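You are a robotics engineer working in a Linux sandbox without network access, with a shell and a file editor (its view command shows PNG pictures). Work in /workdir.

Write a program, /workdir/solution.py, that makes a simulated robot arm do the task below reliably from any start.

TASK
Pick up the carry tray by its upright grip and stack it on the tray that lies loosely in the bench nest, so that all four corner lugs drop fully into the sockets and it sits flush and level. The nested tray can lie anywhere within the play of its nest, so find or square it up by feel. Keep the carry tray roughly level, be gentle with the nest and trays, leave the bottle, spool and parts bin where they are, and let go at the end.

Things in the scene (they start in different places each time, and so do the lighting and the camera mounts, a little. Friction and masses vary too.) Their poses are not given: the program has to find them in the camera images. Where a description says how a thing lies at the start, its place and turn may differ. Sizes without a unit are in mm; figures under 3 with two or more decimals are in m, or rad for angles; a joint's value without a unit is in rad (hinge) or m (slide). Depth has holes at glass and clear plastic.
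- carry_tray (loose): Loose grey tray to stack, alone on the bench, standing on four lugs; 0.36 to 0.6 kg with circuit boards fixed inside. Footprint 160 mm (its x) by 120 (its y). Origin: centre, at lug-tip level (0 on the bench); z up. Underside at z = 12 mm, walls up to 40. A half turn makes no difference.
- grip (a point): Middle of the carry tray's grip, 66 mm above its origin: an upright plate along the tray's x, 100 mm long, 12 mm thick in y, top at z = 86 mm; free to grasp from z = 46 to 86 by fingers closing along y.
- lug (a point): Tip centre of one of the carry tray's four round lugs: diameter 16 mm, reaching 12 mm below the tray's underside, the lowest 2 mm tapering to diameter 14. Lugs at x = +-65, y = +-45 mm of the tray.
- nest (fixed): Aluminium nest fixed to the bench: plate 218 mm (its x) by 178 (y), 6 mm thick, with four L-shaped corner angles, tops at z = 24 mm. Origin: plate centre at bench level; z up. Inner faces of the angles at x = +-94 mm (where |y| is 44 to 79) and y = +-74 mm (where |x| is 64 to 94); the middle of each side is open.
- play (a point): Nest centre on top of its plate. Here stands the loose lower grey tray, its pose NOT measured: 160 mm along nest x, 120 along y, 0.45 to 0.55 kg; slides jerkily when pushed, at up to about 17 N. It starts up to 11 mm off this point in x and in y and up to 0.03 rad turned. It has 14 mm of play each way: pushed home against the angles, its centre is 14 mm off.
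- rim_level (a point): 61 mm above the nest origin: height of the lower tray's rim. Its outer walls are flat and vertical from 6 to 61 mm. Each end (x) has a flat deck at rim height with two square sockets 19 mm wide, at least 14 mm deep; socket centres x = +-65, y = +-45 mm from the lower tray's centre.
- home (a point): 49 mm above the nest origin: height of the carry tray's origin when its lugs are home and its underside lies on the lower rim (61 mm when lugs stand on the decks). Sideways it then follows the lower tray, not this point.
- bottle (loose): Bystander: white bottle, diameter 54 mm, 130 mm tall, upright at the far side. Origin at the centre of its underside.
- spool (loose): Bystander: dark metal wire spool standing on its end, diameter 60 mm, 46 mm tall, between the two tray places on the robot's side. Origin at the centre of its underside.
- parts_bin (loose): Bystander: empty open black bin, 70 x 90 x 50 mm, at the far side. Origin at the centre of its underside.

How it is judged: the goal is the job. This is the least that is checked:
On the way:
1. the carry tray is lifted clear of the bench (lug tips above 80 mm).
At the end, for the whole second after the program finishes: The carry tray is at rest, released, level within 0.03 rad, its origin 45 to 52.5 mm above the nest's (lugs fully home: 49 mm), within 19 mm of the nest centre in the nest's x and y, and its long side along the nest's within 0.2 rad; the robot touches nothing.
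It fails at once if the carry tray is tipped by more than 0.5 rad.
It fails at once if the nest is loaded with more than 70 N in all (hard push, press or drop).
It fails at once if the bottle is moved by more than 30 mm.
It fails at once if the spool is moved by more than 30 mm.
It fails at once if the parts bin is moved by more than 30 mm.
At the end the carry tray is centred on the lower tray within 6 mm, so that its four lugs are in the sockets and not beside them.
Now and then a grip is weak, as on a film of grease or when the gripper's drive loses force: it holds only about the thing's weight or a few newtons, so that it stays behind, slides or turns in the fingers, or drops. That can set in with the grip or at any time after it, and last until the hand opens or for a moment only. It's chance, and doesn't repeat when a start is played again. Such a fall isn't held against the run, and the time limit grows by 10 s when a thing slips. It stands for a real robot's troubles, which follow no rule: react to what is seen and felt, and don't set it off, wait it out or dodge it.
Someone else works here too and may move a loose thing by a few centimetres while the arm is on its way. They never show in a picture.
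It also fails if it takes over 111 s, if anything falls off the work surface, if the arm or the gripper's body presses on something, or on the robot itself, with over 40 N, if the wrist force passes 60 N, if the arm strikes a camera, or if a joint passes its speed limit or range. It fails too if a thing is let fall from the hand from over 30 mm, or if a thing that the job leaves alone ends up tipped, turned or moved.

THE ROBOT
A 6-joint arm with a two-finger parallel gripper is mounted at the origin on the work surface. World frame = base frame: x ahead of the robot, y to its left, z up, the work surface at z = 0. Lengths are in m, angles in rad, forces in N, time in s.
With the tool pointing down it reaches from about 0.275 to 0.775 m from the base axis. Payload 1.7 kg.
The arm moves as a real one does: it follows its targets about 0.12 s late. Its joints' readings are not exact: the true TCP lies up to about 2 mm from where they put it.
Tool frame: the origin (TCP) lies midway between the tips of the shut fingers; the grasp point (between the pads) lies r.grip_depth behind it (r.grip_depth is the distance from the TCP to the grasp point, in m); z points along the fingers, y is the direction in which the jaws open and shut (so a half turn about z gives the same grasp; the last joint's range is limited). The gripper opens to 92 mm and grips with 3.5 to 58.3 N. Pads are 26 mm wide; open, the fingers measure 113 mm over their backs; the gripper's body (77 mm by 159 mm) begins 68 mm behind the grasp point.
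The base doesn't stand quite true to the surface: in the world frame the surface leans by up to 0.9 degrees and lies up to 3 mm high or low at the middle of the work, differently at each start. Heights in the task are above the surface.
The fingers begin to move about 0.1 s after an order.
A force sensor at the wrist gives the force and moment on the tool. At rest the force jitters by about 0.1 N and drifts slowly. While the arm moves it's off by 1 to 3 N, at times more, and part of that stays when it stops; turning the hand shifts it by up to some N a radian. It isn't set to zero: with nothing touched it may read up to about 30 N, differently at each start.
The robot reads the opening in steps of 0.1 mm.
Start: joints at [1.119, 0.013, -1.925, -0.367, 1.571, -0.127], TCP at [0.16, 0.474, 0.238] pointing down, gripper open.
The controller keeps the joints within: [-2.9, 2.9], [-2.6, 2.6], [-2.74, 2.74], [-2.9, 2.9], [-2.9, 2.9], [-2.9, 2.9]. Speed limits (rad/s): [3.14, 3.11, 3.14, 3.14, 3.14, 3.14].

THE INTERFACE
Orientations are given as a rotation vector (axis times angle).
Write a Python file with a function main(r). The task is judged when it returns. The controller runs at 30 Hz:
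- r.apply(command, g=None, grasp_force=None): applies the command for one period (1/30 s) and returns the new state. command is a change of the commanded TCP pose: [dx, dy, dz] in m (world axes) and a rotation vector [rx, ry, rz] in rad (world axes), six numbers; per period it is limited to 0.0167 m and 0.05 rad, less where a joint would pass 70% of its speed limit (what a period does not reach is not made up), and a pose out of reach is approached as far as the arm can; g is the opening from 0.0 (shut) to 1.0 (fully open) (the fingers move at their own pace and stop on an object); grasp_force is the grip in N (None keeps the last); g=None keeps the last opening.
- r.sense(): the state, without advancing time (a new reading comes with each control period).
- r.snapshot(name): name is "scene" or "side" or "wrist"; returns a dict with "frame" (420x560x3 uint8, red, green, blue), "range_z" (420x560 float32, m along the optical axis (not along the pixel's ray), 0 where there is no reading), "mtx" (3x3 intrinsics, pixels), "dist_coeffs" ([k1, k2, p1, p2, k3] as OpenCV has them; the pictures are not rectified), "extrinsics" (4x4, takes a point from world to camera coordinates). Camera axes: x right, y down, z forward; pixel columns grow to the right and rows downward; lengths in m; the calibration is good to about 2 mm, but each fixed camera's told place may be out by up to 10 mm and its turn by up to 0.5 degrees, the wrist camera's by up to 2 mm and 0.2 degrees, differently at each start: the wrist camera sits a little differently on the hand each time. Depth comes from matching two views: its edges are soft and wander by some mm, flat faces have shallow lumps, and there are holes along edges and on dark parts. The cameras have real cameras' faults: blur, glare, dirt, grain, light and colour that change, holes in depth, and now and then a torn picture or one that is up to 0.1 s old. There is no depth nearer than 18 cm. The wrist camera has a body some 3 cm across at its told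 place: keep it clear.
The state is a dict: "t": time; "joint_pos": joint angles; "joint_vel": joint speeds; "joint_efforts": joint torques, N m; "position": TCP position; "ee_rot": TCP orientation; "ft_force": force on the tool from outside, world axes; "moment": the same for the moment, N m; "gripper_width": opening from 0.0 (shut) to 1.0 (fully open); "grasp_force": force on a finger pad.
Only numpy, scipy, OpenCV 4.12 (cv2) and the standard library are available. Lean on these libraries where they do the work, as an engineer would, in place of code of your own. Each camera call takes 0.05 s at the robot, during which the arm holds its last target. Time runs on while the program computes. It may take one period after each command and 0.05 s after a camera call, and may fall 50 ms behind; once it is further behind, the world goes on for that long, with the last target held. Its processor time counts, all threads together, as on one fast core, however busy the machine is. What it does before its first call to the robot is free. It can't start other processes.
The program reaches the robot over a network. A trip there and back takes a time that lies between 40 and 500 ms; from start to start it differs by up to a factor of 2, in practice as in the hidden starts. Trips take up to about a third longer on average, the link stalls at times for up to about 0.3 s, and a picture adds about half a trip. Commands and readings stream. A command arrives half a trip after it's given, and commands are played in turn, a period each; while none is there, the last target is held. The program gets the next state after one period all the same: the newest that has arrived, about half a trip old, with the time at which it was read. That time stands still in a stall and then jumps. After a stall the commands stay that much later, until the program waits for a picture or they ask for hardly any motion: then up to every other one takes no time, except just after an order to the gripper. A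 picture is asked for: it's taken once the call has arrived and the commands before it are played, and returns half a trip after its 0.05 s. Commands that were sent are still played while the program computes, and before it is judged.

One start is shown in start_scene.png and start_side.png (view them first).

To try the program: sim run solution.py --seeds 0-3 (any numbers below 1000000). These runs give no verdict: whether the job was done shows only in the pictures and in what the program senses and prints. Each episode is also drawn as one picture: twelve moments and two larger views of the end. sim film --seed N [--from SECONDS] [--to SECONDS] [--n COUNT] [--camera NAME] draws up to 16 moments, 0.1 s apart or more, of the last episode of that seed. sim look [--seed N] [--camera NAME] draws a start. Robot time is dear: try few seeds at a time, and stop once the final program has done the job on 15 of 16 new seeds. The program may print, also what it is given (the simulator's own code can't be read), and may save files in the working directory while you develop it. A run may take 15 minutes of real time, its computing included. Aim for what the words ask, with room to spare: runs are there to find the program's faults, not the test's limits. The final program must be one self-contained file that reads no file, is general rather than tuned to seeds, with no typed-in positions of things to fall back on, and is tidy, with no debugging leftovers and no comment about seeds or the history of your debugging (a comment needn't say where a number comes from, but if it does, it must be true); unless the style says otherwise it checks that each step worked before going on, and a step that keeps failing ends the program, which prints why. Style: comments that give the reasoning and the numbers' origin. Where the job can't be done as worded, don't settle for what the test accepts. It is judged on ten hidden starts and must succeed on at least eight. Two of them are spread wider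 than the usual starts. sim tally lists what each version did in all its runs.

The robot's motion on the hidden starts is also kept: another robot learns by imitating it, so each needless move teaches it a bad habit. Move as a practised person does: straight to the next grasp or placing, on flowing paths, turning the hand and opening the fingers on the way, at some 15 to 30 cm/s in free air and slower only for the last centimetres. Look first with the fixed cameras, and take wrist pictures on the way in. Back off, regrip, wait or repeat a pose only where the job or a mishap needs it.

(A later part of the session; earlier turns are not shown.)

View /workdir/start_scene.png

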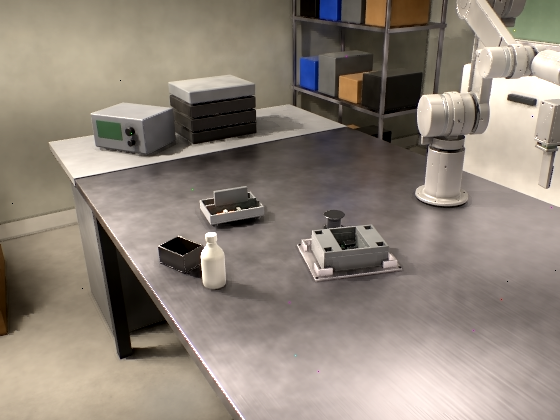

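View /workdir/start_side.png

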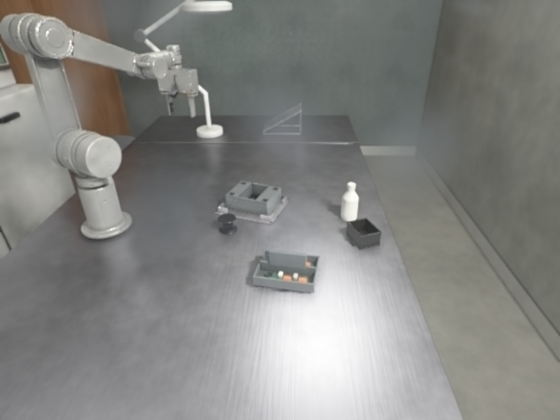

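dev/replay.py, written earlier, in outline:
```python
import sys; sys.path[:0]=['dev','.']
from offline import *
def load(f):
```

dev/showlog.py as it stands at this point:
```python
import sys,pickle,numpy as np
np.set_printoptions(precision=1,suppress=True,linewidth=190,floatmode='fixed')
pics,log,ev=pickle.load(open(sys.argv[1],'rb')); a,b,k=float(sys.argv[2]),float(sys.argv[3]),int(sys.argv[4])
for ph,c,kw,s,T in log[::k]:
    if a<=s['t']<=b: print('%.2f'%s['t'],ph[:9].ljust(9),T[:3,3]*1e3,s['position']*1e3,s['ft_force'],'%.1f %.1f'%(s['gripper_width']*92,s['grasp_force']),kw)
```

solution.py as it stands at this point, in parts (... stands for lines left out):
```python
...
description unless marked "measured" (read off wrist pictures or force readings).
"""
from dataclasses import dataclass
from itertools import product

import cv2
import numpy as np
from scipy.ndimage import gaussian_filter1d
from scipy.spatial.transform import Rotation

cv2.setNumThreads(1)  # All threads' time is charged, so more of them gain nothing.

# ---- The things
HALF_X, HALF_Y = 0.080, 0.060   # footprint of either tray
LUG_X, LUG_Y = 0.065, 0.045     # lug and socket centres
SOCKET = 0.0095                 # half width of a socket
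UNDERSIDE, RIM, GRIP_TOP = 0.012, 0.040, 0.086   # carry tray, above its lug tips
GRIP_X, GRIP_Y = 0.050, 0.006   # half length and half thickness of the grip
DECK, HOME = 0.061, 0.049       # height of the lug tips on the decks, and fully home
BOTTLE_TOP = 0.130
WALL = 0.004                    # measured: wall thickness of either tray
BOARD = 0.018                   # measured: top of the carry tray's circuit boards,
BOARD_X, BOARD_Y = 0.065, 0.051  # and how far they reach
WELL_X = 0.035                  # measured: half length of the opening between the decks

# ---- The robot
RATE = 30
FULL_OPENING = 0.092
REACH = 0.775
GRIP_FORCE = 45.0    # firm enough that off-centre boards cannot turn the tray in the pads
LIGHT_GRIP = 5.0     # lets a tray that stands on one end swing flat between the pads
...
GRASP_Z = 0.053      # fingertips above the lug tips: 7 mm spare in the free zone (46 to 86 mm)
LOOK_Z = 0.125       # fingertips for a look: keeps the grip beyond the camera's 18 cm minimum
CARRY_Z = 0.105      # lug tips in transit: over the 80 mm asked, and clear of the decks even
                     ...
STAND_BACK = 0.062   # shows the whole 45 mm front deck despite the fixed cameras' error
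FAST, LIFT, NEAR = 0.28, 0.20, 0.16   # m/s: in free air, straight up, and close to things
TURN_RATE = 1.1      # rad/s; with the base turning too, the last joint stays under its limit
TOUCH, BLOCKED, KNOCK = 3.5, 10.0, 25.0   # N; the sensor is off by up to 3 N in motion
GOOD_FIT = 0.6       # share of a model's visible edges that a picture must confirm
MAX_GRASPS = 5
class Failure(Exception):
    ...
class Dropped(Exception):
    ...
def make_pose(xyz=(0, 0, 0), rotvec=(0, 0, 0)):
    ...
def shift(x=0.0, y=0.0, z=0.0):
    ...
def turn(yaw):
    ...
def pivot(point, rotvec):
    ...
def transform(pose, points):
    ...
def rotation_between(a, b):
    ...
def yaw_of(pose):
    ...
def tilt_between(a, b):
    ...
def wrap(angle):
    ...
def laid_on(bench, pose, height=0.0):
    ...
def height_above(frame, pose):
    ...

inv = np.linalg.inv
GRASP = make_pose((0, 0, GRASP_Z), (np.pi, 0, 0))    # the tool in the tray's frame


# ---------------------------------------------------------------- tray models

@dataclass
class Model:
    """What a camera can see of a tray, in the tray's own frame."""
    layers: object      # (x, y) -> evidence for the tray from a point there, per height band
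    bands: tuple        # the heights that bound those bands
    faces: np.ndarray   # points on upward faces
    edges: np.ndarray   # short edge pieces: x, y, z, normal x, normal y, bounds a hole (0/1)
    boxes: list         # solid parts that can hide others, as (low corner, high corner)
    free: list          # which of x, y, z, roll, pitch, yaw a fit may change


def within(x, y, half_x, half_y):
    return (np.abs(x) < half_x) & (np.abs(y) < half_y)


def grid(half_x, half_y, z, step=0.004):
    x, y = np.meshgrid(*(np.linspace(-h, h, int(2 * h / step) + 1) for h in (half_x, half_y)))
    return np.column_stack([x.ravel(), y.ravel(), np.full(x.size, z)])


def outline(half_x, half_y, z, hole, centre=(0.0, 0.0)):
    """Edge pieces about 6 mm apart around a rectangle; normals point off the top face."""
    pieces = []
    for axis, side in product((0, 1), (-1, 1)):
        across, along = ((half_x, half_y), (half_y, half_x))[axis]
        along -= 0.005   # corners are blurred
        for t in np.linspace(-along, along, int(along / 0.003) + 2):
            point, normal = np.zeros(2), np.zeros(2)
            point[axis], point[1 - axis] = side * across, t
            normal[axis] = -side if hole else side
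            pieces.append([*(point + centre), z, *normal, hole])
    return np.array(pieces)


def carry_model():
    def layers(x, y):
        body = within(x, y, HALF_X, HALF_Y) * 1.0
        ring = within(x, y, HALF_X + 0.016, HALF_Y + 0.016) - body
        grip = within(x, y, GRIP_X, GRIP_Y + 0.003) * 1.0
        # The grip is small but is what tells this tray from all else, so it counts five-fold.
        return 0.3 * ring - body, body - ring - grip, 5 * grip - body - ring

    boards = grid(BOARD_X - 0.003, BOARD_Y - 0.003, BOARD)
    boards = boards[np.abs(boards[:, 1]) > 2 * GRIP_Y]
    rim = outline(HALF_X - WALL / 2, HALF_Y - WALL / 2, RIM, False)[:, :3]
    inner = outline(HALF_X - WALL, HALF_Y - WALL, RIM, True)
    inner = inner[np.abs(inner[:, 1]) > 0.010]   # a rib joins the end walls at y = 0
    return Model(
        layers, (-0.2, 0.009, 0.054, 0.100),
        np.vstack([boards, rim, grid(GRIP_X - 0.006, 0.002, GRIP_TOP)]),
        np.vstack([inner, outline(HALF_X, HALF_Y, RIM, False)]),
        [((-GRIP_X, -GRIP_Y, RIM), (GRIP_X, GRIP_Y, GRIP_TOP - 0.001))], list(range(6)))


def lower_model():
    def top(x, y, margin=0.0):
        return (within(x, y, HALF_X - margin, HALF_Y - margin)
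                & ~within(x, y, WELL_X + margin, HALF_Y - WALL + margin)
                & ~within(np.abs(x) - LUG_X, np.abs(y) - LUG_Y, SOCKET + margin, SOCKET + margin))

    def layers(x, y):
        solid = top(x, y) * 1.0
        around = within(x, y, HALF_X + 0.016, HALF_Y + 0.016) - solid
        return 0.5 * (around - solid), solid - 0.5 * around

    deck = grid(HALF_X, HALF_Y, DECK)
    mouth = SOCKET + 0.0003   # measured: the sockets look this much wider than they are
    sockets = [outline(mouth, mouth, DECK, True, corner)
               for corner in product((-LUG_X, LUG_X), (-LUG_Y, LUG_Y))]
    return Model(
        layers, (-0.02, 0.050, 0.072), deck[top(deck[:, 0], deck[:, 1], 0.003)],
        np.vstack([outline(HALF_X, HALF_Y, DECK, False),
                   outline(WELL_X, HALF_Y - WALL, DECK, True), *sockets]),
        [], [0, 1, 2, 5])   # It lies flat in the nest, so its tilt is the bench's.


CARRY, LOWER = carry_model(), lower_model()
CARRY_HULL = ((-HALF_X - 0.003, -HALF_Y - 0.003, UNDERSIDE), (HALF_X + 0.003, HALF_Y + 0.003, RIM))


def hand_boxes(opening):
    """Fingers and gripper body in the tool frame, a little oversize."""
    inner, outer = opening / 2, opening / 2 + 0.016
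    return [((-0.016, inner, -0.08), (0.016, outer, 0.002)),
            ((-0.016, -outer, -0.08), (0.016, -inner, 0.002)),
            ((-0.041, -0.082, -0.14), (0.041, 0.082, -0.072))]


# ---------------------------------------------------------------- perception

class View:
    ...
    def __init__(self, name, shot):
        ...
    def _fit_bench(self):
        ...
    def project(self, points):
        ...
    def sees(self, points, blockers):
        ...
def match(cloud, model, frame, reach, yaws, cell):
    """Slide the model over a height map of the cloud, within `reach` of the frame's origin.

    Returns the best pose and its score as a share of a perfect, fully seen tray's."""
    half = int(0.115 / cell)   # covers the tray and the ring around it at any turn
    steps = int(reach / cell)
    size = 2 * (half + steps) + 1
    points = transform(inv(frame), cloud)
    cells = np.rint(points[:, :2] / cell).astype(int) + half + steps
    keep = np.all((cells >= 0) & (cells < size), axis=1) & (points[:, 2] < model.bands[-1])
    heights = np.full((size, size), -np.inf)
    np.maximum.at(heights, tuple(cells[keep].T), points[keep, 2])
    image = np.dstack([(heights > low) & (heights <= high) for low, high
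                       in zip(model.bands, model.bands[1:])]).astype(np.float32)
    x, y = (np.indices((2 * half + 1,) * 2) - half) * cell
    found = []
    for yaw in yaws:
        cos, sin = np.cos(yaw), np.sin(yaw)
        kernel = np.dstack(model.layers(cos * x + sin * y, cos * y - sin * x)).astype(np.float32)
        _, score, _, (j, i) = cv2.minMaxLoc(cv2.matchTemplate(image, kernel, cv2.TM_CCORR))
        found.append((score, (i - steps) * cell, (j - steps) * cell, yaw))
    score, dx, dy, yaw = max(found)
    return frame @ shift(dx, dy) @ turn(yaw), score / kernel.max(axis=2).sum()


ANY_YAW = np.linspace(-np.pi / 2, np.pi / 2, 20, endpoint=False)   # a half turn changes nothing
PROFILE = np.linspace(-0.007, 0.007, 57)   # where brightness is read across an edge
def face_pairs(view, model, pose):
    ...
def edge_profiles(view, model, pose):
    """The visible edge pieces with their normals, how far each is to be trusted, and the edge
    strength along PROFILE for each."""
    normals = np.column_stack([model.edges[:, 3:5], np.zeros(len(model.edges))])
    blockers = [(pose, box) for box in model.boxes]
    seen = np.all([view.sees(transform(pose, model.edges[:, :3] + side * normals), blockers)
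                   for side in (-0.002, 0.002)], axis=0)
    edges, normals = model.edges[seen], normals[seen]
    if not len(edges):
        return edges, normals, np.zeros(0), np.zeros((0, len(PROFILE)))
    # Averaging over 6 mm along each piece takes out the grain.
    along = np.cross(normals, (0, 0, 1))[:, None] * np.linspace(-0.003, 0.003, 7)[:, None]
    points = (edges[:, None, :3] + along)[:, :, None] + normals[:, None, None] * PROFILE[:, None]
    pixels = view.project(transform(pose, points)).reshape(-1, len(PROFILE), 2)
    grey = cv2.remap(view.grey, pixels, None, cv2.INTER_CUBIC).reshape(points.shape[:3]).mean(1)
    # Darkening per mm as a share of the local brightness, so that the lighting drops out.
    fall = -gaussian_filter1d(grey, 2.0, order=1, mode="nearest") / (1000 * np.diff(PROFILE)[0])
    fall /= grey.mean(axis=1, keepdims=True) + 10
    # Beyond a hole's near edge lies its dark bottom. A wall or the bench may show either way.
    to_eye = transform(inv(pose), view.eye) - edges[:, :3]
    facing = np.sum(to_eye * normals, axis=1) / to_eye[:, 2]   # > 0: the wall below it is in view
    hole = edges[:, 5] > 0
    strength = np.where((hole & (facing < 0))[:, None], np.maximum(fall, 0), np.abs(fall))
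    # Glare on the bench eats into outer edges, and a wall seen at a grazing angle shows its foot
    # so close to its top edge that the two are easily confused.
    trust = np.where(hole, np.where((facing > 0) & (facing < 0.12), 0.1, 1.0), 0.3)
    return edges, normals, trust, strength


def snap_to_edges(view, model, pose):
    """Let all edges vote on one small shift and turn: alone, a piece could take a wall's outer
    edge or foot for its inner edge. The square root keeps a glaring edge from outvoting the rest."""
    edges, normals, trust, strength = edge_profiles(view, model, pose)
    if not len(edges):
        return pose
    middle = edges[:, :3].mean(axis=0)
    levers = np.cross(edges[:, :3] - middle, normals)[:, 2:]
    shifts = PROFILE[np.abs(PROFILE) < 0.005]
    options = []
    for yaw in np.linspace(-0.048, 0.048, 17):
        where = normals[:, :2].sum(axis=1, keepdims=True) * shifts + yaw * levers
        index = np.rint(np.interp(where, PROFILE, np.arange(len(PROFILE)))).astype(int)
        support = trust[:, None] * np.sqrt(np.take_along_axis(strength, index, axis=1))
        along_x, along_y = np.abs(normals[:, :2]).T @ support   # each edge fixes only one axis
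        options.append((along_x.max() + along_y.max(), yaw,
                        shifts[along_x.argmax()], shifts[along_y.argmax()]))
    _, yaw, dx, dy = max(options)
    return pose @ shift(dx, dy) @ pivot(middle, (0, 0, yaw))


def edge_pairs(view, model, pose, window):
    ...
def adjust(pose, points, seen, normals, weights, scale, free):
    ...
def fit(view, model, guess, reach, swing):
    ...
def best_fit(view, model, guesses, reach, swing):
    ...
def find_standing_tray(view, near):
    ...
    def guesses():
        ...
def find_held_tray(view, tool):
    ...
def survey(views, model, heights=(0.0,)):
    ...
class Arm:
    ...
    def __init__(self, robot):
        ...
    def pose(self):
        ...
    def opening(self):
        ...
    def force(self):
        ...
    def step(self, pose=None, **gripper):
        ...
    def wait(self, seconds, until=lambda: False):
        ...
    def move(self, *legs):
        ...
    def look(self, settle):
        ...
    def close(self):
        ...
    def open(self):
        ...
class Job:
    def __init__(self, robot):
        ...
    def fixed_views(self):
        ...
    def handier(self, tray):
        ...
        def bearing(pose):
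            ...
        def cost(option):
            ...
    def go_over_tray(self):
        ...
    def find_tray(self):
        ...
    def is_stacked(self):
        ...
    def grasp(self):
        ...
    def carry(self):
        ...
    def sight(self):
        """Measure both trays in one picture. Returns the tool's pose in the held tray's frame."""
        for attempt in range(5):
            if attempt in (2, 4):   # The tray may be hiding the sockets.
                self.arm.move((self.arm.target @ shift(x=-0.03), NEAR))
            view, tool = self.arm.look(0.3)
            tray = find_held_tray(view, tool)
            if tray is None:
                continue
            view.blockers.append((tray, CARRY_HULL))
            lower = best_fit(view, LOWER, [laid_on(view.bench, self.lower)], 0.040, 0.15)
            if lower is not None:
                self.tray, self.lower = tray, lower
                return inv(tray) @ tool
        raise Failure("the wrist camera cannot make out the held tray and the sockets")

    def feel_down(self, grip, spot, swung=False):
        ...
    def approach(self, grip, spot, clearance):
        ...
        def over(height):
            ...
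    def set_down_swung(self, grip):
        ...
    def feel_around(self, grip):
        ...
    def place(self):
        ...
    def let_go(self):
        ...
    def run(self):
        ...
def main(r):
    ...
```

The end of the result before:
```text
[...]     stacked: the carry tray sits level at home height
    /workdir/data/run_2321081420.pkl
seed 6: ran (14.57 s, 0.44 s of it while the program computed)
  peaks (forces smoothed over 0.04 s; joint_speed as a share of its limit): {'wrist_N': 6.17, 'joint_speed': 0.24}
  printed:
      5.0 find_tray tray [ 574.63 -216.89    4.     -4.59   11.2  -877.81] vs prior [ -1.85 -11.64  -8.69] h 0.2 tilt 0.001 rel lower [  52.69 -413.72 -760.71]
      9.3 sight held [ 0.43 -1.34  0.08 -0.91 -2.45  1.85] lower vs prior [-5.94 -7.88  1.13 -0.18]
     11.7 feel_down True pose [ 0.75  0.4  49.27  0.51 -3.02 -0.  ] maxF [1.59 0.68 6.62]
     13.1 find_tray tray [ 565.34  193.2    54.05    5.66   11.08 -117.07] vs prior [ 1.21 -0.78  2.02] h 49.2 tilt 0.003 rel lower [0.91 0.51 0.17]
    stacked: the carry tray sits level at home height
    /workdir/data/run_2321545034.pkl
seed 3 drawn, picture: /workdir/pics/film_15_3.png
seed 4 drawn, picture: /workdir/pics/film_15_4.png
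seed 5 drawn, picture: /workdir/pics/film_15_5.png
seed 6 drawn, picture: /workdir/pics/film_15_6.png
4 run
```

```bash
cd /workdir; cat > dev/pic.py <<'E'
import sys; sys.path[:0]=['dev','.']
from replay import *
ims=[]
for a in sys.argv[1:]:
    f,k=a.split(':'); pics,log,ev,X=load('data/run_%s.pkl'%f); p=[p for p in pics if p[0]=='wrist'][int(k)]
    e=[e for e in ev if e[0]==p[1] and e[2]>=p[2]['t']][0]; v,tool=mk(p,X)
    it=[(CARRY,e[3])]
    if p[1]=='sight': it.append((LOWER,e[4]))
    ims.append(draw(v,p[3]['frame'],it,4)[60:1060,130:830])
cv2.imwrite('pics/a.png',np.hstack(ims))
E
python3 dev/pic.py 2324545767:1 2321963383:2 2321963383:3; python3 dev/showlog.py data/run_2321963383.pkl 10.3 13.2 2
```

View /workdir/pics/a.png

```text
10.35 approach  [531.6 327.5 151.3] [507.5 335.1 164.3] [-5.3  0.4 -6.3] 11.9 45.0 {}
10.42 approach  [540.7 324.9 146.7] [509.0 335.6 163.1] [-6.5  1.4 -6.0] 11.9 45.0 {}
10.47 approach  [549.6 322.3 141.9] [512.9 335.0 160.8] [-6.6  0.8 -6.3] 11.9 45.0 {}
10.55 approach  [557.5 320.0 136.8] [521.8 332.7 156.5] [-5.9  0.8 -5.7] 11.9 45.0 {}
10.62 approach  [562.8 318.5 131.7] [530.9 329.8 151.4] [-5.4  0.5 -6.3] 11.9 45.0 {}
10.68 approach  [565.0 317.8 127.1] [539.8 326.9 146.1] [-5.8  0.1 -5.7] 11.9 45.0 {}
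10.75 approach  [565.4 317.7 123.4] [548.6 324.3 141.0] [-4.7 -0.7 -7.1] 11.9 45.0 {}
10.81 approach  [565.3 317.7 121.0] [555.5 322.3 136.6] [-4.2 -0.3 -6.7] 11.9 45.0 {}
10.88 approach  [565.3 317.7 120.0] [561.6 320.4 130.8] [-4.9  0.4 -6.1] 11.9 45.0 {}
10.95 feel_down [565.3 317.7 119.9] [563.9 319.3 126.0] [-4.4  0.2 -6.8] 11.9 45.0 {}
11.01 feel_down [565.3 317.7 118.4] [564.9 319.0 123.5] [-5.2  0.7 -6.6] 11.9 45.0 {}
11.08 feel_down [565.3 317.7 116.7] [565.6 319.1 122.3] [-5.0  0.8 -5.9] 11.9 45.0 {}
11.14 feel_down [565.3 317.7 115.0] [565.6 319.0 121.7] [-5.0  0.5 -6.2] 11.9 45.0 {}
11.21 feel_down [565.3 317.7 113.5] [565.6 318.8 121.4] [-5.4  0.5 -6.0] 11.9 45.0 {}
11.28 feel_down [565.3 317.7 112.6] [565.8 318.7 120.3] [-5.3  0.5 -5.7] 11.9 45.0 {}
11.35 feel_down [565.2 317.7 112.0] [565.8 318.5 118.4] [-5.5  0.5 -6.4] 11.9 45.0 {}
11.42 feel_down [565.2 317.7 111.6] [565.5 318.2 116.1] [-5.4  0.6 -6.5] 11.9 45.0 {}
11.48 feel_down [565.2 317.7 111.3] [565.3 318.0 114.1] [-4.7  0.9 -7.0] 11.9 45.0 {}
11.55 feel_down [565.2 317.7 111.0] [565.2 317.9 112.8] [-5.1  0.6 -6.5] 11.9 45.0 {}
11.61 feel_down [565.2 317.7 110.0] [565.2 317.9 112.3] [-5.2  0.5 -6.4] 11.9 45.0 {}
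11.68 feel_down [565.2 317.7 108.5] [565.3 317.9 112.1] [-5.0  0.6 -6.3] 11.9 45.0 {}
11.74 feel_down [565.2 317.7 106.9] [565.4 318.0 112.0] [-5.1  0.7 -6.1] 11.9 45.0 {}
11.81 feel_down [565.2 317.7 105.9] [565.5 318.0 111.8] [-4.8  0.6 -5.8] 11.9 45.0 {}
11.88 feel_down [565.2 317.7 105.1] [565.6 318.0 110.9] [-5.6  0.5 -5.6] 11.9 45.0 {}
11.95 feel_down [565.2 317.7 104.4] [565.5 318.0 109.3] [-5.2  0.5 -5.6] 11.9 45.0 {}
12.02 feel_down [565.2 317.7 103.5] [565.3 317.9 107.4] [-5.1  0.3 -5.9] 11.9 45.0 {}
12.08 feel_down [565.2 317.7 102.5] [565.1 317.8 106.0] [-4.9  0.4 -6.5] 11.9 45.0 {}
12.15 feel_down [565.2 317.7 101.9] [565.1 317.8 105.1] [-5.2  0.5 -6.3] 11.9 45.0 {}
12.22 feel_down [565.2 317.7 101.5] [565.3 317.9 104.7] [-5.1  0.8 -6.2] 11.9 45.0 {}
12.28 feel_down [565.1 317.7 101.3] [565.4 317.9 104.0] [-5.1  0.7 -6.1] 11.9 45.0 {}
12.35 feel_down [565.1 317.7 101.1] [565.4 317.9 103.3] [-4.8 -0.3 -2.9] 11.9 45.0 {}
12.42 feel_down [565.1 317.7 101.0] [565.7 318.1 103.2] [-6.9 -0.5 -0.9] 11.9 45.0 {}
12.48 let_go    [565.1 317.7 101.0] [565.9 318.1 103.2] [-7.4 -0.8  0.4] 11.9 45.0 {'g': 1.0, 'grasp_force': 45.0}
12.54 let_go    [565.1 317.7 101.0] [566.0 318.2 103.2] [-7.7 -1.3  1.7] 11.9 45.0 {}
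12.61 let_go    [565.1 317.7 101.0] [566.1 318.2 103.2] [-8.2 -0.9  3.2] 11.9 45.0 {}
12.68 let_go    [565.1 317.7 101.0] [566.1 318.3 103.2] [-8.4 -0.8  4.7] 11.9 45.0 {}
12.75 let_go    [565.1 317.7 101.0] [566.2 318.3 103.1] [-5.7  0.9 -1.2] 12.8 0.0 {}
12.81 let_go    [565.1 317.7 101.0] [565.9 318.2 102.6] [-4.9  0.3 -1.5] 22.6 0.0 {}
12.88 let_go    [565.1 317.7 101.1] [565.6 318.0 101.9] [-5.1  0.7 -1.5] 38.6 0.0 {}
12.94 let_go    [565.2 317.7 102.6] [565.5 318.0 101.6] [-5.4  0.4 -1.6] 56.0 0.0 {}
13.01 let_go    [565.2 317.7 107.9] [565.5 318.0 101.5] [-5.2  0.6 -1.3] 73.7 0.0 {}
13.07 let_go    [565.3 317.7 117.5] [565.5 318.0 101.5] [-5.1  0.6 -1.6] 87.2 0.0 {}
13.15 let_go    [565.4 317.8 129.9] [565.5 318.0 101.5] [-5.2  0.6 -1.4] 91.0 0.0 {}
```

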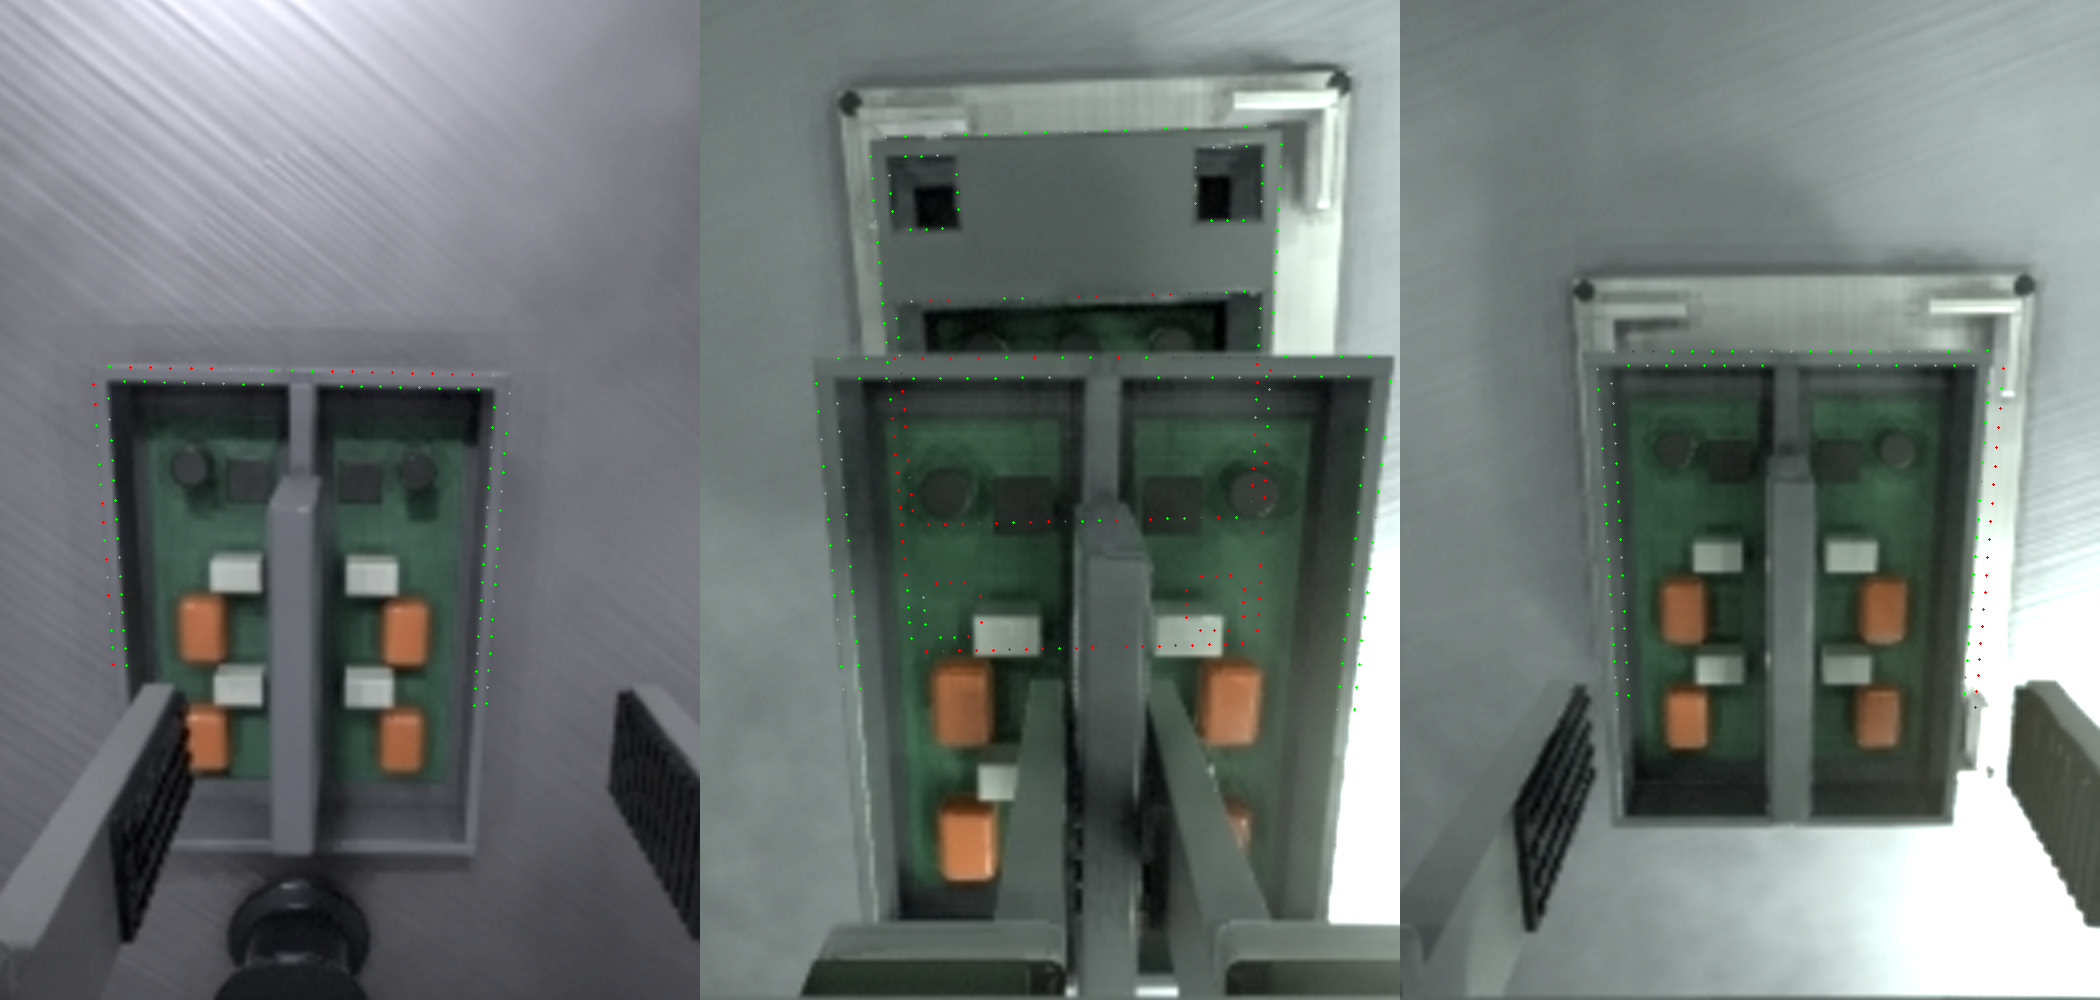

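```bash
cd /workdir; python3 - <<'E'
s=open('solution.py').read()
def rep(a,b):
    global s
    assert s.count(a)==1,a
    s=s.replace(a,b)
def between(a,b,new):
    global s
    i=s.index(a); j=s.index(b,i); s=s[:i]+new+s[j:]
between("@dataclass","def hand_boxes",'''@dataclass
class Model:
    """What a camera can see of a tray, in the tray's own frame."""
    bands: tuple        # heights that divide a point cloud into layers
    plan: np.ndarray    # per place in PLAN and per layer: how much a point there speaks for the tray
    faces: np.ndarray   # points on upward faces
    edges: np.ndarray   # short edge pieces: x, y, z, normal x, normal y, borders a hollow (0/1)
    boxes: list         # solid parts that can hide others, as (low corner, high corner)
    free: list          # which of x, y, z, roll, pitch, yaw a fit may change


PLAN_HALF = 125   # mm; holds a tray and the ring around it at any turn
PLAN = (np.indices((2 * PLAN_HALF + 1,) * 2) - PLAN_HALF) / 1000


def within(x, y, half_x, half_y):
    return (np.abs(x) < half_x) & (np.abs(y) < half_y)


def grid(half_x, half_y, z, step=0.004):
    x, y = np.meshgrid(*(np.linspace(-h, h, int(2 * h / step) + 1) for h in (half_x, half_y)))
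    return np.column_stack([x.ravel(), y.ravel(), np.full(x.size, z)])


def outline(half_x, half_y, z, hollow, centre=(0.0, 0.0)):
    """Edge pieces about 6 mm apart around a rectangle; normals point off the top face."""
    pieces = []
    for axis, side in product((0, 1), (-1, 1)):
        across, along = ((half_x, half_y), (half_y, half_x))[axis]
        along -= 0.005   # corners are blurred
        for t in np.linspace(-along, along, int(along / 0.003) + 2):
            point, normal = np.zeros(2), np.zeros(2)
            point[axis], point[1 - axis] = side * across, t
            normal[axis] = -side if hollow else side
            pieces.append([*(point + centre), z, *normal, hollow])
    return np.array(pieces)


def carry_model():
    body = within(*PLAN, HALF_X, HALF_Y) * 1.0
    ring = within(*PLAN, HALF_X + 0.016, HALF_Y + 0.016) - body
    grip = within(*PLAN, GRIP_X, GRIP_Y + 0.002) * 1.0
    # The grip is small but is what tells this tray from all else, so it counts five-fold.
    plan = np.dstack([0.3 * ring - body, body - ring - grip, 6 * grip - body - ring])

    boards = grid(BOARD_X - 0.003, BOARD_Y - 0.003, BOARD)
    faces = np.vstack([boards[np.abs(boards[:, 1]) > 2 * GRIP_Y],
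                       outline(HALF_X - WALL / 2, HALF_Y - WALL / 2, RIM, False)[:, :3],
                       grid(GRIP_X - 0.006, 0.002, GRIP_TOP)])
    # A rib under the grip divides the tray into two bays.
    bay = (HALF_Y - WALL - RIB) / 2
    bays = [outline(HALF_X - WALL, bay, RIM, True, (0, side * (RIB + bay))) for side in (-1, 1)]
    edges = np.vstack([*bays, outline(HALF_X, HALF_Y, RIM, False),
                       outline(GRIP_X - 0.005, GRIP_Y, GRIP_TOP, False)])
    edges = edges[(edges[:, 2] < GRIP_TOP) | (edges[:, 3] == 0)]   # the grip's ends are rounded
    return Model((-0.2, 0.009, 0.054, 0.100), plan, faces, edges,
                 [((-GRIP_X, -GRIP_Y, RIM), (GRIP_X, GRIP_Y, GRIP_TOP - 0.001))], list(range(6)))


def lower_model():
    def top(x, y, margin=0.0):
        return (within(x, y, HALF_X - margin, HALF_Y - margin)
                & ~within(x, y, WELL_X + margin, HALF_Y - WALL + margin)
                & ~within(np.abs(x) - LUG_X, np.abs(y) - LUG_Y, SOCKET + margin, SOCKET + margin))

    solid = top(*PLAN) * 1.0
    around = within(*PLAN, HALF_X + 0.016, HALF_Y + 0.016) - solid
    plan = np.dstack([0.5 * (around - solid), solid - 0.5 * around])

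    deck = grid(HALF_X, HALF_Y, DECK)
    mouth = SOCKET + 0.0003   # measured: the sockets look this much wider than they are
    sockets = [outline(mouth, mouth, DECK, True, corner)
               for corner in product((-LUG_X, LUG_X), (-LUG_Y, LUG_Y))]
    edges = np.vstack([*sockets, outline(HALF_X, HALF_Y, DECK, False),
                       outline(WELL_X, HALF_Y - WALL, DECK, True)])
    # It lies flat in the nest, so its tilt is the bench's and is not fitted.
    return Model((-0.02, 0.050, 0.072), plan, deck[top(deck[:, 0], deck[:, 1], 0.003)], edges,
                 [], [0, 1, 2, 5])


CARRY, LOWER = carry_model(), lower_model()
CARRY_HULL = ((-HALF_X - 0.003, -HALF_Y - 0.003, UNDERSIDE), (HALF_X + 0.003, HALF_Y + 0.003, RIM))


''')
rep("WELL_X = 0.035 ","RIB = 0.003                     # measured: half thickness of the rib along its middle\nWELL_X = 0.035 ")
rep("    half = int(0.115 / cell)   # covers the tray and the ring around it at any turn\n","    half = int(PLAN_HALF / 1000 / cell)\n")
between("    x, y = (np.indices((2 * half + 1,)","        _, score, _","""    # Blurred to the cell size first, or turns that line up with the cells would score best.
    plan = cv2.GaussianBlur(model.plan.astype(np.float32), (0, 0), 400 * cell)
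    found = []
    for yaw in yaws:
        warp = cv2.getRotationMatrix2D((PLAN_HALF, PLAN_HALF), np.degrees(yaw), 0.001 / cell)
        warp[:, 2] += half - PLAN_HALF
        kernel = cv2.warpAffine(plan, warp, (2 * half + 1,) * 2)
""")
rep("support = trust[:, None] * np.sqrt(np.take_along_axis(strength, index, axis=1))","support = np.take_along_axis(votes, index, axis=1)")
rep("    shifts = PROFILE[np.abs(PROFILE) < 0.005]\n","    shifts = PROFILE[np.abs(PROFILE) < 0.005]\n    # Only crests vote, and no more for being glaring, or one bright edge would outvote the rest.\n    crests = strength * (strength >= maximum_filter1d(strength, 7))\n    votes = trust[:, None] * gaussian_filter1d(crests / (crests + 0.03), 2.0)\n")
rep(" The square root keeps a glaring edge from outvoting the rest.","")
rep("import gaussian_filter1d","import gaussian_filter1d, maximum_filter1d")
rep("hole = edges[:, 5] > 0","hollow = edges[:, 5] > 0")
rep("(hole & (facing","(hollow & (facing"); rep("np.where(hole,","np.where(hollow,"); rep("Beyond a hole's","Beyond a hollow's")
rep("self.lower)], 0.040, 0.15)","self.lower)], 0.040, 0.2)")
open('solution.py','w').write(s)
E
cat > dev/stress.py <<'E'
import sys,glob; sys.path[:0]=['dev','.']
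from replay import *
rng=np.random.default_rng(0)
_snap=S.snap_to_edges; pre=[]
def snap(v,m,p): pre.append(p); return _snap(v,m,p)
S.snap_to_edges=snap
def e3(a,b): x=inv(a)@b; return np.array([x[0,3]*1e3,x[1,3]*1e3,yaw_of(x)*1e3])
np.set_printoptions(precision=1)
def trial(tag,v,m,ref,reach,swing,jit,n=6):
    ps=[];qs=[];pr=[];t=time.process_time()
    for i in range(n):
        j=rng.uniform(-1,1,3)*jit; p,q=fit(v,m,ref@shift(j[0],j[1],rng.uniform(-.004,.004) if m is CARRY else 0)@turn(j[2]),reach,swing); ps.append(p);qs.append(q);pr.append(e3(p,pre[-1]))
    E=np.array([e3(ref,p) for p in ps]); pr=np.array(pr)
    print('  ',tag,'q %.2f-%.2f'%(min(qs),max(qs)),'vs run',np.median(E,0),'spread',np.ptp(E,axis=0),'depth-match err',pr.mean(0),abs(pr).max(0),'%.0fms'%((time.process_time()-t)/n*1e3))
    return ps[0]
for f in (sys.argv[1:] or sorted(glob.glob('data/run_*'))):
    pics,log,ev,X=load(f); print(f)
    vs=[View(p[0],p[3]) for p in pics[1:3]]; t=time.process_time(); L=survey(vs,LOWER); C=survey(vs,CARRY); t=time.process_time()-t
    sl=[e for e in ev if e[0]=='sight']
    if sl: print('   survey lower',e3(sl[0][4],L),'carry',e3([e for e in ev if e[0]=='find_tray'][0][3],C),round(t,2))
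    for p in pics:
        if p[0]!='wrist' or not p[1]: continue
        e=[e for e in ev if e[0]==p[1] and e[1]<=p[2]['t']<=e[2]+.01]
        if not e: continue
        e=e[0]; v,tool=mk(p,X)
        if p[1]=='find_tray': trial('stand',v,CARRY,e[3],.02,.125,[.008,.008,.09])
        else:
            T=trial('held ',v,CARRY,e[3],.04,0,[.02,.003,.004]); v.blockers.append((T,CARRY_HULL))
            trial('lower',v,LOWER,laid_on(v.bench,e[4]),.04,.2,[.025,.025,.12])
E
OPENBLAS_NUM_THREADS=1 python3 dev/stress.py
```

```text
data/run_2130058159.pkl
   survey lower [ 1.3  3.  15.2] carry [ 9.2 20.2 -3. ] 0.26
   stand q 0.78-0.78 vs run [ 0.2  0.1 -0.4] spread [0.  0.  0.1] depth-match err [ 0.8  0.4 -7.3] [ 1.4  0.9 17.4] 105ms
   held  q 0.98-0.98 vs run [ 0.8  0.  -0.5] spread [0. 0. 0.] depth-match err [-2.4 -0.9  1.9] [3.9 1.8 4.5] 56ms
   lower q 0.91-0.91 vs run [-0.1 -0.1  1.9] spread [0. 0. 0.] depth-match err [  1.1   0.1 -12.4] [ 2.1  0.7 25.1] 104ms
   stand q 0.97-0.97 vs run [ 0.2  0.  -0.9] spread [0. 0. 0.] depth-match err [ 0.7  0.2 -3.3] [ 1.7  1.5 14.3] 105ms
data/run_2130782531.pkl
   survey lower [ 6. -4. 23.] carry [ 3.8 -6.5 55. ] 0.3
   stand q 0.99-0.99 vs run [ 0.2  0.  -0.7] spread [0. 0. 0.] depth-match err [ 0.3 -0.5 -1.5] [ 1.1  1.7 12.7] 106ms
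   held  q 0.99-1.00 vs run [ 0.4  0.  -0.7] spread [0.  0.  0.1] depth-match err [ 1.6 -1.1  1.1] [2.4 1.9 4.1] 63ms
   lower q 0.81-0.81 vs run [ 1.3 -0.9 16.5] spread [0. 0. 0.] depth-match err [ 0.8 -0.5  7.6] [ 1.6  1.6 23.8] 95ms
   stand q 0.91-0.91 vs run [ 0.2  0.  -1.1] spread [0. 0. 0.] depth-match err [ 1.1 -0.5 -0.7] [2.2 1.2 9.6] 105ms
data/run_2137748213.pkl
   survey lower [ -3.6  -4.  152.4] carry [   0.    -4.9 3105.2] 0.26
   stand q 0.94-0.94 vs run [-0.3  0.  -0.4] spread [0. 0. 0.] depth-match err [-0.6  0.5 -5.2] [ 1.2  1.4 14. ] 100ms
   stand q 1.00-1.00 vs run [ 0.  -0.  -0.7] spread [0.  0.  0.1] depth-match err [ 1.3  0.1 -3.9] [ 1.7  0.9 16.1] 106ms
   held  q 0.98-0.98 vs run [ 0.7  0.1 -1. ] spread [0.  0.  0.1] depth-match err [-0.9 -0.7  1. ] [2.6 1.4 3.4] 55ms
   lower q 0.90-0.90 vs run [ 0.1 -0.   0.1] spread [0. 0. 0.] depth-match err [ 1.1  0.2 -9.6] [ 2.   0.9 20.1] 100ms
   stand q 0.93-0.93 vs run [ 0.2  0.  -1.1] spread [0.  0.  0.2] depth-match err [ 1.3 -0.7 -7.7] [ 2.3  1.1 13.8] 100ms
data/run_2321081420.pkl
   survey lower [  2.4  -2.7 147.6] carry [5.4 1.5 7.3] 0.29
   stand q 0.99-0.99 vs run [-0.   0.  -0.7] spread [0. 0. 0.] depth-match err [-0.9  0.2 -4.8] [ 1.2  0.7 11.8] 96ms
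   held  q 0.00-0.99 vs run [-0.   0.  -0.7] spread [18.1  1.2  4.5] depth-match err [-0.4 -0.2  1. ] [2.6 1.7 4.6] 46ms
   lower q 0.79-0.79 vs run [-0.  -0.   0.1] spread [0. 0. 0.] depth-match err [ 0.9 -0.6  1.2] [ 1.4  1.  12.3] 84ms
   stand q 0.96-0.96 vs run [ 0.   0.  -0.9] spread [0. 0. 0.] depth-match err [ 1.1  0.1 -1.4] [1.9 1.2 9.6] 86ms
data/run_2321545034.pkl
   survey lower [5.6 4.2 0.2] carry [  1.5   8.7 -61.8] 0.27
   stand q 0.91-0.91 vs run [ 0.   0.  -0.7] spread [0. 0. 0.] depth-match err [  1.1   0.1 -12.5] [ 1.6  0.9 18.8] 97ms
   held  q 0.00-0.97 vs run [ 0.1  0.  -0.8] spread [13.4  1.4 10.7] depth-match err [-0.2  0.9  1.6] [1.6 2.1 4.6] 50ms
   lower q 0.98-0.98 vs run [-0.  -0.   0.1] spread [0. 0. 0.] depth-match err [ 1.2 -0.1  5.2] [ 1.8  0.9 21.6] 95ms
   stand q 0.87-0.87 vs run [-0.  -0.   0.1] spread [0. 0. 0.] depth-match err [ 1.2  0.3 -5.3] [ 1.4  1.6 18.1] 106ms
data/run_2321963383.pkl
   survey lower [-1.6 -3.  -2.4] carry [-3.2  1.5  4.3] 0.23
   stand q 0.95-0.95 vs run [ 0.  -0.  -0.8] spread [0. 0. 0.] depth-match err [ 1.   0.3 -7.5] [ 1.7  1.  15.9] 100ms
   held  q 0.86-0.87 vs run [-0.  -0.  -0.8] spread [0.  0.  0.2] depth-match err [-1.5 -0.2  0.3] [3.4 1.5 3.6] 49ms
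   lower q 0.93-0.93 vs run [-0. -0. -0.] spread [0. 0. 0.] depth-match err [ 0.9 -0.3  5. ] [ 1.5  1.3 17.3] 88ms
   stand q 0.84-0.85 vs run [-0.1  3.7  1.2] spread [0. 0. 0.] depth-match err [ 0.8  0.4 -5.3] [ 1.4  0.9 15.9] 96ms
data/run_2324545767.pkl
   survey lower [ 6.1  0.8 -3.2] carry [  3.7 -26.2  -2.2] 0.26
   stand q 0.85-0.85 vs run [ 0.  -0.   0.9] spread [0. 0. 0.] depth-match err [ 1.1 -0.3  3.9] [ 2.2  1.8 15.3] 100ms
   held  q 0.00-1.00 vs run [-0.   0.  -0.8] spread [5.9 0.3 0.8] depth-match err [-0.2 -0.9  1.7] [4.4 1.6 4.1] 54ms
   lower q 0.91-0.91 vs run [-0.  0.  0.] spread [0. 0. 0.] depth-match err [ 1.1 -0.7  8.4] [ 1.8  1.3 20.4] 89ms
   stand q 0.96-0.97 vs run [ 0.  -0.  -0.8] spread [0. 0. 0.] depth-match err [ 1.1 -0.1 -0.3] [1.8 1.1 9.5] 94ms
```

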